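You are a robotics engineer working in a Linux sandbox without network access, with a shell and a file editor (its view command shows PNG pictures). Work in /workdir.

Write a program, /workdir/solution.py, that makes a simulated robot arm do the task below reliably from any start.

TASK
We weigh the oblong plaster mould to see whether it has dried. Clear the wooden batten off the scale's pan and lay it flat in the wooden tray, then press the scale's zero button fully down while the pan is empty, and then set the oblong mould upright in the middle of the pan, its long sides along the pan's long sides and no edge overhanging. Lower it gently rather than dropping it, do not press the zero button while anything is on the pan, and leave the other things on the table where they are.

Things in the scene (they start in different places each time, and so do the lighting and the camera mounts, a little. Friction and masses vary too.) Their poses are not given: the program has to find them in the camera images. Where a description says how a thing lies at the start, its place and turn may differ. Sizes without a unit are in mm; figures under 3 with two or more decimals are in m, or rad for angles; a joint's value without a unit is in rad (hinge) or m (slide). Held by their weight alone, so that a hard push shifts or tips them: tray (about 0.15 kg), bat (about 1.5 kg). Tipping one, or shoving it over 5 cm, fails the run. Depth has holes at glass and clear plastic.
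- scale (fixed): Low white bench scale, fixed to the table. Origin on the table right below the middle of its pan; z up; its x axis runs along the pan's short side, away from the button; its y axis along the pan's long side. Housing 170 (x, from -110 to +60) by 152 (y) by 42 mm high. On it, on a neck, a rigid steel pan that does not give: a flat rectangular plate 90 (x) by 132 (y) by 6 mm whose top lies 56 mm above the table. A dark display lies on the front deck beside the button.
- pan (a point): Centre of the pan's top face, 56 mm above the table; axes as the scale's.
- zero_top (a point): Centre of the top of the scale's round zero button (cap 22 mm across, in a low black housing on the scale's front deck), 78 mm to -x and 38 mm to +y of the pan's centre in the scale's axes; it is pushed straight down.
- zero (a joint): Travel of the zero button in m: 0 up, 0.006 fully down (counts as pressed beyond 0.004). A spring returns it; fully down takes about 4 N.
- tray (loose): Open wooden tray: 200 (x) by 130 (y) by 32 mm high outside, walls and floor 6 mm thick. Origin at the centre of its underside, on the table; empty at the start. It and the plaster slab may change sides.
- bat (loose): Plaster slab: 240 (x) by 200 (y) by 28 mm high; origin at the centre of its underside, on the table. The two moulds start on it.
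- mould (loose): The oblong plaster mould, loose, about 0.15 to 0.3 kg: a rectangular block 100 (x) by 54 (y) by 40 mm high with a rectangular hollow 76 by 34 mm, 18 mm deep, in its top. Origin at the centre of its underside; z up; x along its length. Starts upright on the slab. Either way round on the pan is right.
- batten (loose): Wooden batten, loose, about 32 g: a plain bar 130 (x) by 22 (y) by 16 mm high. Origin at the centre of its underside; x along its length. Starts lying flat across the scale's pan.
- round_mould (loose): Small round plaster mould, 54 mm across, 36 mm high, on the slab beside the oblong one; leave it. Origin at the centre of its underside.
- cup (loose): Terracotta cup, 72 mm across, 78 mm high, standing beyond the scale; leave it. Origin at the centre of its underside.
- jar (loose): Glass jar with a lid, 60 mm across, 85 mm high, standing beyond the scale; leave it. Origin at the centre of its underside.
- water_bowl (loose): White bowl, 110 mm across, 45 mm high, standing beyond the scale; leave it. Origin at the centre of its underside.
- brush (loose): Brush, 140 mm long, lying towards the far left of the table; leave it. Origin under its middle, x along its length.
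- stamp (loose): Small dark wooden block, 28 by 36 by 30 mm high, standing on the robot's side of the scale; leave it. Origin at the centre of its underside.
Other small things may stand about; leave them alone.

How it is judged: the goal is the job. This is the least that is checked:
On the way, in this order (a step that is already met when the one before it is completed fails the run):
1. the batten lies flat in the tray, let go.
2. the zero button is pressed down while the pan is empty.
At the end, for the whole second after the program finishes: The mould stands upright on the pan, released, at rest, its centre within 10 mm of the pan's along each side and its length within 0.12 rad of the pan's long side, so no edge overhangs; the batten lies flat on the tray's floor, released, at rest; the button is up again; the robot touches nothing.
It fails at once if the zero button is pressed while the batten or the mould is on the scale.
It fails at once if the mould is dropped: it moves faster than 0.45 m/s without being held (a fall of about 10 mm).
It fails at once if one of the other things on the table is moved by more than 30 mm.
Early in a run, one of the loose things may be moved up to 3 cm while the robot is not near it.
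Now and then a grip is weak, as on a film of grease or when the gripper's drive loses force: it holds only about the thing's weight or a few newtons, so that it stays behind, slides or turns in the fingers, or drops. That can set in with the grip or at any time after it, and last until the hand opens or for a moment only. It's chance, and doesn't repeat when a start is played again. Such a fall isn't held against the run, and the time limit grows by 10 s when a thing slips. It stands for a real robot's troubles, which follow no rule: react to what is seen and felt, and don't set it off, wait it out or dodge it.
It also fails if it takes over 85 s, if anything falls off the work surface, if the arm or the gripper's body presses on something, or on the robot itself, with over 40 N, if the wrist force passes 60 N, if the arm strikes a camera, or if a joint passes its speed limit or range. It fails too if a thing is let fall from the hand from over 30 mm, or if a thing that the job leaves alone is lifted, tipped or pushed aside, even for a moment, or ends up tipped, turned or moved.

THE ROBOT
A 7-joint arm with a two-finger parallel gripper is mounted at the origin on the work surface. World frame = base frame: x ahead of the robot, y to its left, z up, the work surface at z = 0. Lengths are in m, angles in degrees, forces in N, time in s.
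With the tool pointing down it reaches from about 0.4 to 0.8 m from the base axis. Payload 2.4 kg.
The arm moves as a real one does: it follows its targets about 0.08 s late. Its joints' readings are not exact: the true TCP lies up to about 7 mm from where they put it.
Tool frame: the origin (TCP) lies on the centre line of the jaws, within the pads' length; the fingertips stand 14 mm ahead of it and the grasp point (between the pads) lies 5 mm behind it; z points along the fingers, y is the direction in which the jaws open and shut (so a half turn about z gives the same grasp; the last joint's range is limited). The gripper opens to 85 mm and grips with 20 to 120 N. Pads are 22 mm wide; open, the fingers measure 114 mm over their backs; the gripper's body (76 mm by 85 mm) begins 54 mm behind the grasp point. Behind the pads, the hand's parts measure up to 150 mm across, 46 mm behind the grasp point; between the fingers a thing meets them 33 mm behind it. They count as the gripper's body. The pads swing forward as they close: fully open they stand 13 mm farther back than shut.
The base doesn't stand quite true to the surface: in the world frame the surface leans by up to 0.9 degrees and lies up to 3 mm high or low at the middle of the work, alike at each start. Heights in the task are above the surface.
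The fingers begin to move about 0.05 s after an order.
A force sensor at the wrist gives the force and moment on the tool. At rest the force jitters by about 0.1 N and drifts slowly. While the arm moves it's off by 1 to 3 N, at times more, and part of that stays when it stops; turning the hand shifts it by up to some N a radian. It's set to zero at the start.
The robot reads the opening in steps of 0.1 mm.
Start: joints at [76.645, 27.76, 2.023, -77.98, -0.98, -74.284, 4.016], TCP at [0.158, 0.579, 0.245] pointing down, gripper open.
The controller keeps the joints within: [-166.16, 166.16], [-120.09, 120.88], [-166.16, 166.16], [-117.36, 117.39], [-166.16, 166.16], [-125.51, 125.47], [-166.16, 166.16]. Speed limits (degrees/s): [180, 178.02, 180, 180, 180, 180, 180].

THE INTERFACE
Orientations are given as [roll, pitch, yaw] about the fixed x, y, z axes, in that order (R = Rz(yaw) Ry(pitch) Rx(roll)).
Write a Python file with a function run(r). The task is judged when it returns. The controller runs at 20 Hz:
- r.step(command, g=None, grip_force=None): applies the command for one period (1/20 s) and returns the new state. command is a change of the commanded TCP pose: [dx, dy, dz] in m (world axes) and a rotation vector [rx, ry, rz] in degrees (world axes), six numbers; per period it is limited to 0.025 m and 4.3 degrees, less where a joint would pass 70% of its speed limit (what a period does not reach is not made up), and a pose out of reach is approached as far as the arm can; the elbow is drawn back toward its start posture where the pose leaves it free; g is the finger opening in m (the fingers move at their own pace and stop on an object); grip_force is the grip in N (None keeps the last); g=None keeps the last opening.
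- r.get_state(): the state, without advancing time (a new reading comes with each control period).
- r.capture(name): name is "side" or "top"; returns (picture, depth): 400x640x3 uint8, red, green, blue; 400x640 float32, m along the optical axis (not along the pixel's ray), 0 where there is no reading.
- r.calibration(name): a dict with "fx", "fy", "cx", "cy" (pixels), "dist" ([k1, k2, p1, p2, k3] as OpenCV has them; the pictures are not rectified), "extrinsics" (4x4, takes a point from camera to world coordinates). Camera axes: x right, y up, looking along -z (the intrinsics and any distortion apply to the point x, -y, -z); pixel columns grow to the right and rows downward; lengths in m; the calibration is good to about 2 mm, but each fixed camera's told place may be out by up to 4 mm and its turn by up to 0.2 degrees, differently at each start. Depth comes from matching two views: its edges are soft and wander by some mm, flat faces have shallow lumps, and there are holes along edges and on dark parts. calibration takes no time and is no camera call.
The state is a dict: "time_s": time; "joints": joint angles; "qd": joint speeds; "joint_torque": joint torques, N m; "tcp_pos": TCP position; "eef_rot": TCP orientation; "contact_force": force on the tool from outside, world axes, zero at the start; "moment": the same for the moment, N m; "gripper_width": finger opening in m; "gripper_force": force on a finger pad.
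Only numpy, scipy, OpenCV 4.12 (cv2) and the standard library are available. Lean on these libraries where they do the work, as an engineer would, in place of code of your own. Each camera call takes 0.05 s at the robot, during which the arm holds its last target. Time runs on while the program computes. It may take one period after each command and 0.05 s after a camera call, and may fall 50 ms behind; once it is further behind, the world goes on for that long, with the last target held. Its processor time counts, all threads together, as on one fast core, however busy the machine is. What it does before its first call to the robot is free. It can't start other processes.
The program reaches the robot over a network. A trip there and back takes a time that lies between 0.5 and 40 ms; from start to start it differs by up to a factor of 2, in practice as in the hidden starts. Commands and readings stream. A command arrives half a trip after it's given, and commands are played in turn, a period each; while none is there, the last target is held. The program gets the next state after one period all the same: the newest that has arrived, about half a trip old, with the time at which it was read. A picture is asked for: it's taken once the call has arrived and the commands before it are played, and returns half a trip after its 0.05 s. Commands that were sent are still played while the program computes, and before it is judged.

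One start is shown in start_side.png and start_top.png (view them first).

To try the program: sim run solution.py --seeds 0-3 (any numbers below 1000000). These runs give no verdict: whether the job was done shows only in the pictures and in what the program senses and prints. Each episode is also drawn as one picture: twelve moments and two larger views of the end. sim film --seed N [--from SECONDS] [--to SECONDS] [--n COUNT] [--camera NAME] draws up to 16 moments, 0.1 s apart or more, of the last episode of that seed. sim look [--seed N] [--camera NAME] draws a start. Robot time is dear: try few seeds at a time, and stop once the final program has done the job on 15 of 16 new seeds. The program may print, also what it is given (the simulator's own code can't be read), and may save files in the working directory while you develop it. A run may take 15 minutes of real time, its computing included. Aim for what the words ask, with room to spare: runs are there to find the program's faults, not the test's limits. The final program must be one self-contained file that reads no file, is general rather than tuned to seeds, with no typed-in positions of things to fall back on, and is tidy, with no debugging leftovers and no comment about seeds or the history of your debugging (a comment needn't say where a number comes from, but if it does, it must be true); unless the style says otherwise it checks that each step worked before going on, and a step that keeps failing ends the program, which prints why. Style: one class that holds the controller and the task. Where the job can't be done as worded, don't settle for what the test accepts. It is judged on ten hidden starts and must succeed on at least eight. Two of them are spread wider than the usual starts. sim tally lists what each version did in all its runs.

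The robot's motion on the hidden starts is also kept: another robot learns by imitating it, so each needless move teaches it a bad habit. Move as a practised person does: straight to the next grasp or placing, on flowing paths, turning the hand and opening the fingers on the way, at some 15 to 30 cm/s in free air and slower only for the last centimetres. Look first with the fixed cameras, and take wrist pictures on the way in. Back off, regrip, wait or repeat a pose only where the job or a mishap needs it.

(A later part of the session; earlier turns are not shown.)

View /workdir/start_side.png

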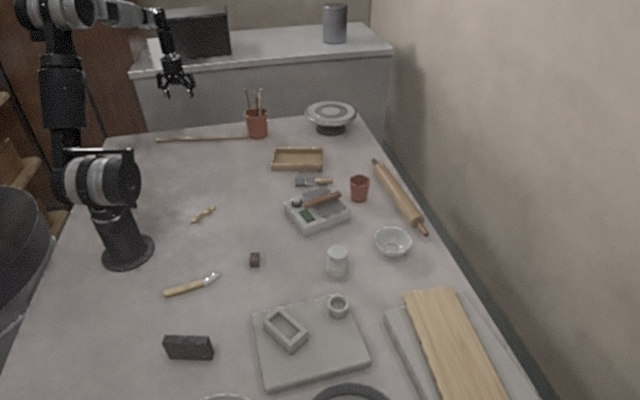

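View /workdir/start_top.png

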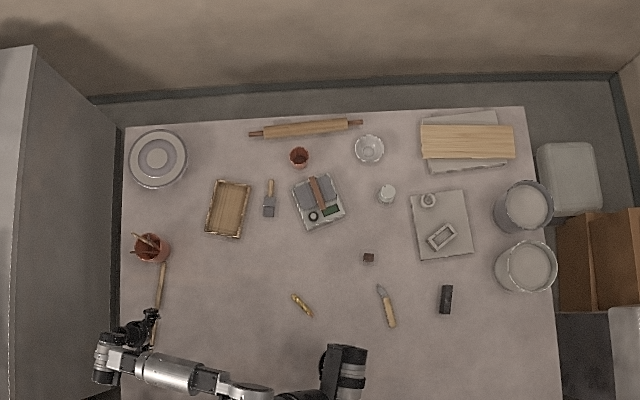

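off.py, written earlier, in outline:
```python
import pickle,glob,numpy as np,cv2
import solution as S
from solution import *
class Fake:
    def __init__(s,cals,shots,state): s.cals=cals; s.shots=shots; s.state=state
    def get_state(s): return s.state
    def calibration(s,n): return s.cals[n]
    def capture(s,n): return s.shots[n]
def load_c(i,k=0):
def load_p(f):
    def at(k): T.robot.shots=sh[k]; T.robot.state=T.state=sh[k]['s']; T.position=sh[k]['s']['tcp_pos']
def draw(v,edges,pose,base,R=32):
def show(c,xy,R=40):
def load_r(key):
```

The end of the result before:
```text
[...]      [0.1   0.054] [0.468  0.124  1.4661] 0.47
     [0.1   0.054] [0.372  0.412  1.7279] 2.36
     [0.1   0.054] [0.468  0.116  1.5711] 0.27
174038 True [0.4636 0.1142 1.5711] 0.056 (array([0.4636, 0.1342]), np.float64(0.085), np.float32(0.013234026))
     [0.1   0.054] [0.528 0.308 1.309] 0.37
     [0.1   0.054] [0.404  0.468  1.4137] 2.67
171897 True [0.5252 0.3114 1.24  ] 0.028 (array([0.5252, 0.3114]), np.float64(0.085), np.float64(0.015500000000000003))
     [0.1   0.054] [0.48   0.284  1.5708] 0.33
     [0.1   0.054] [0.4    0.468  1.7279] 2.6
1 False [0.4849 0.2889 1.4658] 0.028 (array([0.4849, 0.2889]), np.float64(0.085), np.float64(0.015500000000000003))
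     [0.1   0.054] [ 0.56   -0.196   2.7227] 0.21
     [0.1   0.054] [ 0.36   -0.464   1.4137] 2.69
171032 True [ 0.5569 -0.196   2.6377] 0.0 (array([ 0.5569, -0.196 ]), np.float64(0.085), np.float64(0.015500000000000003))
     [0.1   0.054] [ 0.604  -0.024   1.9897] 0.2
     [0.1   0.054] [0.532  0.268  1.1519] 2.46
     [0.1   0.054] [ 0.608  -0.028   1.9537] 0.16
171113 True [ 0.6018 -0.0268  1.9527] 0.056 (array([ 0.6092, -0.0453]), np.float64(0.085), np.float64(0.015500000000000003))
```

```bash
cd /workdir; mv d/r1* d/old; cat solution.py dev_tail.py > dev.py; cat dev.py inj.py > devi.py; sim run devi.py --seeds 20,32,34-37 | grep -vE "printed|drawn"; grep -E "grasp|release|held" d/r*.txt | cut -c1-190
```

```text
seed 20: ran (41.14 s, 1.2 s of it while the program computed)
  peaks (forces smoothed over 0.04 s; joint_speed as a share of its limit): {'wrist_N': 25.54, 'joint_speed': 0.42}
      inject drop batten 0.38 t=5.7
    8.5 s: the batten slipped out of the fingers
      inject drop mould 0.18 t=27.4
    30.3 s: the mould met something on the way
    END t=36.2 top-camera error mm [1.002 5.537] yaw 0.013 own [2.418 5.029] -0.001 batten [-4.814  7.538] True 0.11 173600
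seed 32: ran (37.39 s, 1.0 s of it while the program computed)
  peaks (forces smoothed over 0.04 s; joint_speed as a share of its limit): {'wrist_N': 16.81, 'joint_speed': 0.49}
      inject drop batten 0.79 t=6.0
    7.3 s: the batten slipped out of the fingers
      inject drop mould 0.26 t=19.9
    22.7 s: the mould met something on the way
    29.4 s: the mould does not stand in the middle of the pan
    END t=33.3 top-camera error mm [ 1.328 21.413] yaw 0.012 own [ 1.523 -1.868] -0.009 batten [0. 0.] True 0.48 171897
seed 34: ran (33.48 s, 1.03 s of it while the program computed)
  peaks (forces smoothed over 0.04 s; joint_speed as a share of its limit): {'wrist_N': 24.49, 'joint_speed': 0.29}
      inject drop batten 0.42 t=5.5
    8.2 s: the batten slipped out of the fingers
    The batten has rolled onto its narrow side and can only be laid down that way.
      inject drop mould 0.72 t=21.6
    24.2 s: the mould slipped out of the fingers
    END t=29.2 top-camera error mm [ 1.821 -0.26 ] yaw -0.022 own [1.97  0.515] -0.007 batten [-0.418 -3.978] True 0.11 174038
seed 35: ran (29.07 s, 1.02 s of it while the program computed)
  peaks (forces smoothed over 0.04 s; joint_speed as a share of its limit): {'wrist_N': 13.99, 'joint_speed': 0.51}
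      inject drop batten 0.93 t=6.7
      inject drop mould 0.85 t=16.0
    19.1 s: the mould slipped out of the fingers
    END t=24.1 top-camera error mm [-6.086  0.268] yaw -0.024 own [-4.451  0.913] -0.007 batten [-10.834  42.833] True 0.17 171113
seed 36: ran (41.1 s, 1.16 s of it while the program computed)
  peaks (forces smoothed over 0.04 s; joint_speed as a share of its limit): {'wrist_N': 19.67, 'joint_speed': 0.28}
      inject drop batten 0.41 t=5.6
    6.8 s: the batten slipped out of the fingers
      inject drop mould 0.47 t=27.6
    30.1 s: the mould slipped out of the fingers
    END t=36.5 top-camera error mm [-1.836  5.535] yaw 0.046 own [ 1.143 -1.338] -0.013 batten [-3.785 -4.204] True 0.26 172091
seed 37: ran (31.32 s, 1.32 s of it while the program computed)
  peaks (forces smoothed over 0.04 s; joint_speed as a share of its limit): {'wrist_N': 33.31, 'joint_speed': 0.31}
      inject drop batten 0.58 t=6.2
    7.4 s: the batten slipped out of the fingers
    171354
6 run
d/r171113.txt:3.0 grasp batten base 0.056 along 0.000 open 0.056 gap 0.0170
d/r171113.txt:12.2 grasp mould base 0.028 along 0.000 open 0.085 gap 0.0155
d/r171113.txt:16.5   held [ 0.626 -0.031 -1.244] 0.0874 -> (array([ 0.611, -0.029, -1.244]), np.float64(0.05836211456415702), np.float64(-0.16888196767110059))
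d/r171113.txt:19.1 grasp mould base 0.056 along -0.010 open 0.085 gap 0.0155
d/r171113.txt:22.1   held [ 0.626 -0.03  -1.244] 0.0874 -> (array([ 0.625, -0.031, -1.244]), np.float64(0.08544434100209529), np.float64(0.001288356883041345))
d/r171113.txt:23.2 release mould at 0.0565 seated True sag 0.000
d/r171113.txt:24.1   held [ 0.624 -0.028  1.898] 0.0560 -> (array([ 0.621, -0.031,  1.898]), np.float64(0.05646825310029322), np.float64(-0.02759932738266596))
d/r171354.txt:3.0 grasp batten base 0.056 along 0.000 open 0.056 gap 0.0170
d/r171354.txt:7.4 grasp batten base 0.000 along 0.000 open 0.056 gap -0.0020
d/r171354.txt:11.7 grasp batten base 0.000 along 0.000 open 0.056 gap -0.0020
d/r171354.txt:17.4 grasp batten base 0.000 along 0.000 open 0.056 gap -0.0020
d/r171354.txt:23.5 grasp batten base 0.000 along 0.000 open 0.056 gap -0.0020
d/r171897.txt:2.3 grasp batten base 0.056 along 0.000 open 0.056 gap 0.0170
d/r171897.txt:7.3 grasp batten base 0.000 along 0.000 open 0.056 gap 0.0170
d/r171897.txt:12.4 release batten at 0.0066 seated True sag 0.000
d/r171897.txt:16.9 grasp mould base 0.028 along 0.000 open 0.085 gap 0.0155
d/r171897.txt:20.3 release mould at 0.1008 seated False sag 0.000
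d/r171897.txt:22.7 grasp mould base 0.019 along 0.000 open 0.085 gap 0.0155
d/r171897.txt:27.5   held [0.504 0.143 1.444] 0.0871 -> (array([0.504, 0.124, 1.444]), np.float64(0.08237453444429037), np.float64(-0.3845502085845288))
d/r171897.txt:28.6 release mould at 0.0753 seated False sag 0.019
d/r171897.txt:29.4   held [0.508 0.172 7.78 ] 0.0560 -> (array([0.504, 0.152, 7.78 ]), np.float64(0.059244781055567707), np.float64(0.15294155279396002))
d/r171897.txt:29.4 grasp mould base 0.056 along -0.010 open 0.085 gap 0.0155
d/r171897.txt:31.3   held [0.506 0.144 1.444] 0.0891 -> (array([0.507, 0.146, 1.444]), np.float64(0.08950118917932849), np.float64(-0.056561999563401834))
d/r171897.txt:32.3 release mould at 0.0564 seated True sag 0.000
d/r171897.txt:33.3   held [0.508 0.156 7.727] 0.0560 -> (array([0.505, 0.142, 7.727]), np.float64(0.061832437902093314), np.float64(0.12044031222080462))
d/r172091.txt:2.8 grasp batten base 0.056 along 0.000 open 0.056 gap 0.0170
d/r172091.txt:6.8 grasp batten base 0.000 along 0.000 open 0.056 gap -0.0020
d/r172091.txt:13.4 grasp batten base 0.000 along -0.026 open 0.041 gap 0.0093
d/r172091.txt:19.5 release batten at 0.0061 seated True sag 0.000
d/r172091.txt:23.1 grasp mould base 0.028 along 0.000 open 0.085 gap 0.0155
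d/r172091.txt:30.1 grasp mould base 0.000 along 0.000 open 0.085 gap 0.0155
d/r172091.txt:34.5   held [0.537 0.005 1.534] 0.0864 -> (array([0.536, 0.005, 1.534]), np.float64(0.08530954403355372), np.float64(-0.06697834264605307))
d/r172091.txt:35.5 release mould at 0.0570 seated True sag 0.000
d/r172091.txt:36.5   held [0.54  0.008 1.482] 0.0560 -> (array([0.538, 0.003, 1.482]), np.float64(0.054428605673481685), np.float64(-0.009841339276934818))
d/r173600.txt:3.0 grasp batten base 0.056 along 0.000 open 0.056 gap 0.0170
d/r173600.txt:8.5 grasp batten base 0.000 along 0.000 open 0.056 gap -0.0020
d/r173600.txt:15.9 grasp batten base 0.000 along 0.000 open 0.056 gap 0.0155
d/r173600.txt:20.6 release batten at 0.0061 seated True sag 0.000
d/r173600.txt:24.1 grasp mould base 0.028 along 0.000 open 0.085 gap 0.0155
d/r173600.txt:27.9 release mould at 0.1004 seated False sag 0.000
d/r173600.txt:30.3 grasp mould base 0.019 along 0.000 open 0.085 gap 0.0155
d/r173600.txt:34.2   held [ 0.501 -0.12  -1.543] 0.0865 -> (array([ 0.5  , -0.121, -1.543]), np.float64(0.08722416847309185), np.float64(0.403107539799463))
d/r173600.txt:35.3 release mould at 0.0740 seated False sag 0.020
d/r173600.txt:36.2   held [ 0.504 -0.108  1.598] 0.0560 -> (array([ 0.503, -0.113,  1.598]), np.float64(0.05530024764779364), np.float64(0.02820954418029495))
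d/r174038.txt:2.4 grasp batten base 0.056 along 0.000 open 0.056 gap 0.0170
d/r174038.txt:8.2 grasp batten base 0.000 along 0.000 open 0.056 gap 0.0170
d/r174038.txt:13.6 release batten at 0.0059 seated True sag 0.000
d/r174038.txt:17.8 grasp mould base 0.028 along 0.000 open 0.085 gap 0.0155
d/r174038.txt:24.2 grasp mould base 0.056 along 0.020 open 0.080 gap 0.0130
d/r174038.txt:27.1   held [0.494 0.062 1.665] 0.0870 -> (array([0.494, 0.062, 1.665]), np.float64(0.08805110457958387), np.float64(-0.061082237668922776))
d/r174038.txt:28.1 release mould at 0.0564 seated True sag 0.000
d/r174038.txt:29.2   held [0.496 0.068 1.665] 0.0560 -> (array([0.496, 0.063, 1.665]), np.float64(0.05684984409727327), np.float64(-0.006832063836373637))
```

```bash
cd /workdir; tail -n 12 d/r171897.txt | cut -c1-150; cat > t17.py <<'E'
from off import *
rows=[]
for key in (171897,172091,171113):
    T,at,d=load_r(key); n=len(d['shots']); tg=T.scale+[0,0,np.pi/2]; r=[]
    for k in (n-6,n-2):
        at(k,k+1); V,c=T.look(); r+=[draw(v,MOULD_EDGES+top_edges((0,0,.132,.09,0),0),tg,PAN_TOP,30) for v in V]
    rows.append(np.hstack(r))
T,at,d=load_r(171354); n=len(d['shots']); r=[]
for k in (5,n-2):
    at(k,k+1); V,c=T.look(); r+=[draw(v,[],(T.tray+T.scale)/2,0,70) for v in V]
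rows.append(np.hstack(r))
cv2.imwrite('pics/a.png',np.vstack(rows))
E
python3 t17.py; cat d/r171354.txt | tail -n 20
```

View /workdir/pics/a.png

```text
28.6 release mould at 0.0753 seated False sag 0.019
29.4 mould [0.508 0.172 7.78 ] mis 0.41
29.4   edges top [0.507 0.174 7.708] sight 0.30 b0.0560
29.4   held [0.508 0.172 7.78 ] 0.0560 -> (array([0.504, 0.152, 7.78 ]), np.float64(0.059244781055567707), np.float64(0.15294155279396002))
29.4   edges side [0.504 0.15  7.701] sight 0.95 b0.0560
29.4 grasp mould base 0.056 along -0.010 open 0.085 gap 0.0155
31.3   held [0.506 0.144 1.444] 0.0891 -> (array([0.507, 0.146, 1.444]), np.float64(0.08950118917932849), np.float64(-0.056561999563401834))
32.3 release mould at 0.0564 seated True sag 0.000
33.3 mould [0.508 0.156 7.727] mis 0.37
33.3   edges top [0.502 0.164 7.77 ] sight 0.05 b0.0560
33.3   held [0.508 0.156 7.727] 0.0560 -> (array([0.505, 0.142, 7.727]), np.float64(0.061832437902093314), np.float64(0.12044031222080462))
33.3   edges side [0.506 0.139 7.709] sight 1.00 b0.0560
17.4 tray [0.388 0.284 0.209] mis 0.72
17.4 batten [0.372 0.248 0.419] mis 1.15
17.4 grasp batten base 0.000 along 0.000 open 0.056 gap -0.0020
22.1 outline0.13 [0.188 0.144 1.571] mis 0.61
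22.1 outline0.13 [0.42  0.2   0.209] mis 0.92
22.1 tray [0.388 0.28  0.209] mis 1.02
22.1 batten [0.416 0.244 0.209] mis 0.44
23.5 outline0.13 [0.42  0.208 0.209] mis 0.50
23.5 outline0.13 [0.42  0.208 0.209] mis 0.50
23.5 tray [0.388 0.284 0.209] mis 0.71
23.5 batten [0.42 0.26 0.  ] mis 1.37
23.5 grasp batten base 0.000 along 0.000 open 0.056 gap -0.0020
28.5 outline0.13 [0.188 0.14  1.571] mis 0.61
28.5 outline0.13 [0.388 0.248 0.157] mis 1.12
28.5 tray [0.388 0.288 0.209] mis 1.05
28.5 batten [0.416 0.252 0.209] mis 0.41
29.9 outline0.13 [0.412 0.352 0.105] mis 0.46
29.9 outline0.13 [0.42  0.216 0.262] mis 0.75
29.9 tray [0.388 0.288 0.209] mis 0.72
29.9 batten [0.4   0.26  0.471] mis 1.02
```

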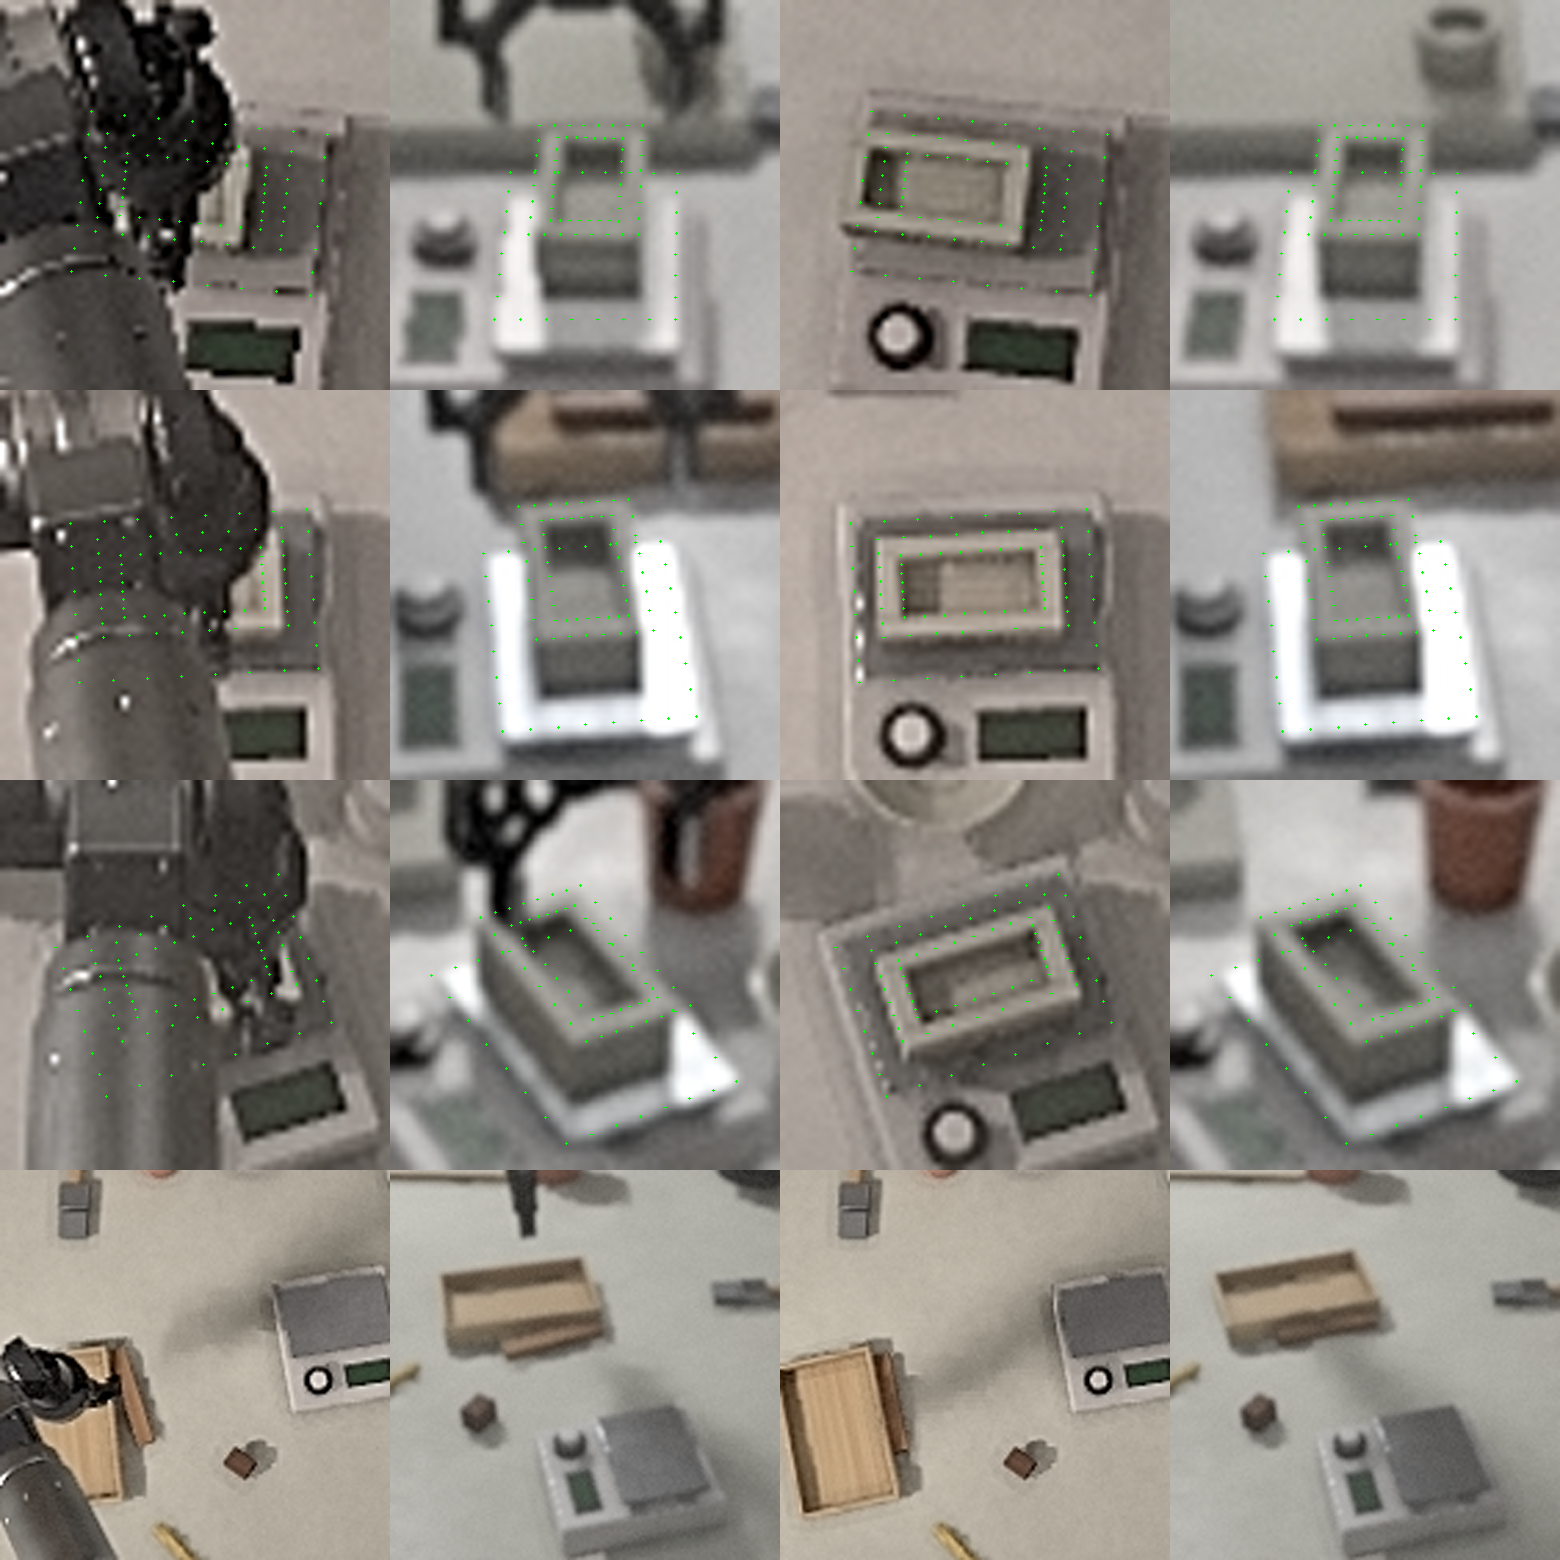

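```bash
cd /workdir; cat > t18.py <<'E'
from off import *
from scipy import optimize
import os
def starts():
    seen=set()
    for f in sorted(glob.glob('d/r*.pkl')+glob.glob('d/old/r*.pkl')+glob.glob('d/p*.pkl')):
        k=os.path.basename(f)[1:-4]
        if k in seen: continue
        seen.add(k); d=pickle.load(open(f,'rb'))
        if isinstance(d['shots'],dict): yield k,d['cals'],d['shots']['start'],d['shots']['start']['s']
        else: yield k,d['cals'],{n:x for n,x,_ in d['shots'][:2]},d['shots'][0][2]
def green(v,pose):
    for it in range(3):
        g=np.mgrid[-.027:.0271:.002,-.046:.0461:.002].transpose(1,2,0); xy=g+DISPLAY[:2]
        px=np.float32(project(v.camera,np.dstack([xy,np.full(xy.shape[:2],DISPLAY[4])]),pose)[0]).reshape(xy.shape)
        c=cv2.remap(v.picture,px,None,cv2.INTER_LINEAR); w=(c[...,1]-(c[...,0]+c[...,2])/2)
        w=cv2.GaussianBlur(w,(0,0),1.5); lo,hi=np.percentile(w,[30,88]); w=np.clip((w-lo)/(hi-lo)-.25,0,.5)
        pose=np.array([*to_world((g*w[...,None]).sum((0,1))/w.sum(),pose),pose[2]])
    return pose,hi-lo
def dfit(v,pose):
    p=points_near([v],pose,.14,.095); p=p[(p[:,2]>.010)&(p[:,2]<.036)&(p[:,0]<.075)]
    def f(x):
        q=abs(p[:,:2]-x-[-.025,0])-[.085,.076]; return q.max(1)
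    c=to_local(v.camera.origin[:2],pose)
    return np.array([*to_world(optimize.least_squares(f,[1e-3,1e-3],loss='cauchy',f_scale=.003,x_scale=.01).x,pose),pose[2]])
if __name__=='__main__':
  ims=[];R=[]
  for k,cals,sh,st in starts():
    T=MouldWeighing(Fake(cals,sh,st)); T.survey(); V,c=T.look(); top,side=V
    L=lambda p:((p-T.scale)[:2]*1e3).round(1)
    raw=(cals['top']['extrinsics'][:2,3]-top.camera.origin[:2]-cals['side']['extrinsics'][:2,3]+side.camera.origin[:2])*-1e3
    g,q=green(side,T.scale); gt,_=green(top,T.scale); de=fit_edges(side,top_edges(DISPLAY,1),g,0,.004,0)[0]
    ms=fit_edges(side,MOULD_EDGES,fit_mould_depth(side,T.mould.pose,SLAB_TOP,SLAB_TOP)[0],SLAB_TOP,.005)[0]
    r=[raw.round(1),L(gt),L(g),L(de),L(dfit(side,T.scale)),((ms-T.mould.pose)[:2]*1e3).round(1)]; R.append(np.ravel(r))
    print(k,*r,round(q,1)); im=draw(side,top_edges(DISPLAY,1)+top_edges(SCALE[1],0),T.scale,0,38); cv2.putText(im,k,(5,380),0,.7,(0,0,255)); ims.append(im)
  print(np.median(R,0),np.std(R,0).round(1),sep='\n')
  ims=(ims+ims)[:30]; cv2.imwrite('pics/a.png',cv2.resize(np.vstack([np.hstack(ims[k:k+6]) for k in range(0,30,6)]),None,fx=.85,fy=.85))
E
python3 t18.py
```

View /workdir/pics/a.png

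```text
171032 [ 2.8 -2.6] [-0.2 -0.6] [-0.6  0.6] [-0.  -0.6] [1.7 1.7] [0.4 0.5] 4.7
171113 [-5.4 -4.5] [-1.6 -0.8] [0.8 1.3] [-0.8 -1.3] [4.3 2. ] [ 1.8 -0.3] 5.0
171133 [ 1.7 -1.1] [-1.8 -1. ] [1.1 1.7] [0.6 0.2] [2.5 4.1] [ 1.8 -0.8] 6.3
171467 [-2.4 -0.6] [0.4 0. ] [-0.7  1.2] [-0.9  0.1] [-0.4  1.5] [-0.7 -0.8] 5.6
171897 [ 4.3 17.1] [-0.7 -1.1] [ -2.5 -23.7] [ -2.9 -26.2] [ -1.  -11.5] [ -3.  -21.8] 5.1
171943 [-8.4 -8.4] [-0.3  0.9] [0.7 2.3] [0.1 0.1] [0.9 1.4] [0.7 2.9] 5.7
172162 [ 3.  -9.4] [-0.8  0.3] [0.6 1.9] [ 0.4 -0.5] [2.6 3. ] [0.3 0.7] 5.6
172407 [-2.4 -3.4] [-0.3  1.5] [-0.8  0.3] [-1.  -0.7] [-1.2 -1. ] [ 1.5 -2.6] 7.5
172726 [-0.  -1.5] [-2.  -2.1] [-1.7 -0.2] [-0.3 -0.3] [-0.2  1.1] [-0.4  4.4] 2.7
172820 [-0.6 -2.2] [-0.4  0.7] [-0.   1.4] [-0.5 -0.3] [2.1 2.2] [ 2.  -0.4] 4.4
173206 [4.1 3.2] [-0.4  1.4] [-0.3  0.8] [-0.4 -0.4] [1.1 0.2] [ 1.8 -2.8] 9.2
173231 [-4.3 -3.7] [-0.6 -1.8] [-0.7  1.7] [-0.3  0.4] [-0.6  2.8] [-0.7  3.2] 6.4
173252 [ 3.8 -9.2] [-2.8  2.7] [0.2 2. ] [0.2 2. ] [-0.   3.4] [ 3.  -0.1] 4.7
173412 [0.4 0.9] [-0.1  0.8] [-1.4  0.8] [-1.  -0.6] [-0.3  1.7] [-0.4  1.5] 4.5
173430 [-0.2 -5.2] [0.2 0.9] [-0.9  0.8] [-0.9 -1.5] [-0.2  0.5] [-0.2 -3.9] 6.4
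173570 [-1.3 -6.6] [-0.8  0.1] [0.9 0.6] [ 0.5 -0.5] [0.6 0.5] [ 3.2 -1.8] 6.5
173577 [-13.7  -3.4] [-1.   1.3] [-0.   1.5] [-0.   0.3] [ 1.8 -0.4] [ 2.5 -0.4] 5.6
173600 [ 1.5 -2.8] [-0.3  0.7] [-0.2  1.2] [-0.1  0.2] [2.1 2. ] [-0.7 -1.5] 6.5
173622 [-0.   0.9] [-0.  -0.8] [ 0.3 -0. ] [-0.4 -1.1] [2.9 1.7] [-0.1  0.1] 3.4
173636 [-10.5  -4.7] [-0.2  0.3] [-0.3  0.9] [-0.6 -0.5] [2.2 1.3] [ 0.7 -0.5] 5.9
173737 [-0.2 -2.2] [0.5 1.2] [0.6 1. ] [-0.1 -1.3] [0.2 1.8] [ 2.1 -0. ] 3.0
174038 [0.7 5.8] [-0.4 -0.8] [-0.8  1.9] [-0.6 -0.3] [0.8 1.5] [0.9 1.8] 5.7
174041 [-3.8 -1.5] [-0.8 -0.5] [-1.2  0.9] [-0.8 -0.5] [0.2 1.6] [1.1 0.7] 2.7
174149 [6.2 0.6] [-0.6  0.6] [-0.9  0.4] [-0.7 -1.6] [-0.2 -0.1] [-0.3  3.7] 2.6
170905 [-3.9 -3. ] [-0.5 -0.1] [0.1 0.7] [-0.2 -0.3] [0.2 1. ] [ 1.1 -1.2] 7.5
172269 [-0.9  2.4] [-0.8  0.6] [-0.1  1.3] [ 0.  -0.6] [1.1 1.5] [1.3 2.5] 7.9
172316 [4.1 0.9] [-0.5 -1.5] [-0.4  2.5] [-0.1  1. ] [0.7 3. ] [1.  0.9] 7.3
171354 [-3.2 -3.4] [-0.4  0.1] [-0.1  1.2] [0.1 0.2] [1.  0.8] [0.7 0.2] 7.4
172091 [0.6 6.2] [-1.   1.6] [-0.7 -0.7] [-0.8 -1.9] [ 0.1 -2.4] [ 0.9 -4.1] 4.2
[-0.2 -2.2 -0.5  0.3 -0.3  1.  -0.3 -0.5  0.7  1.5  0.9 -0.1]
[4.4 5.1 0.7 1.1 0.8 4.6 0.6 4.8 1.3 2.7 1.3 4.5]
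```

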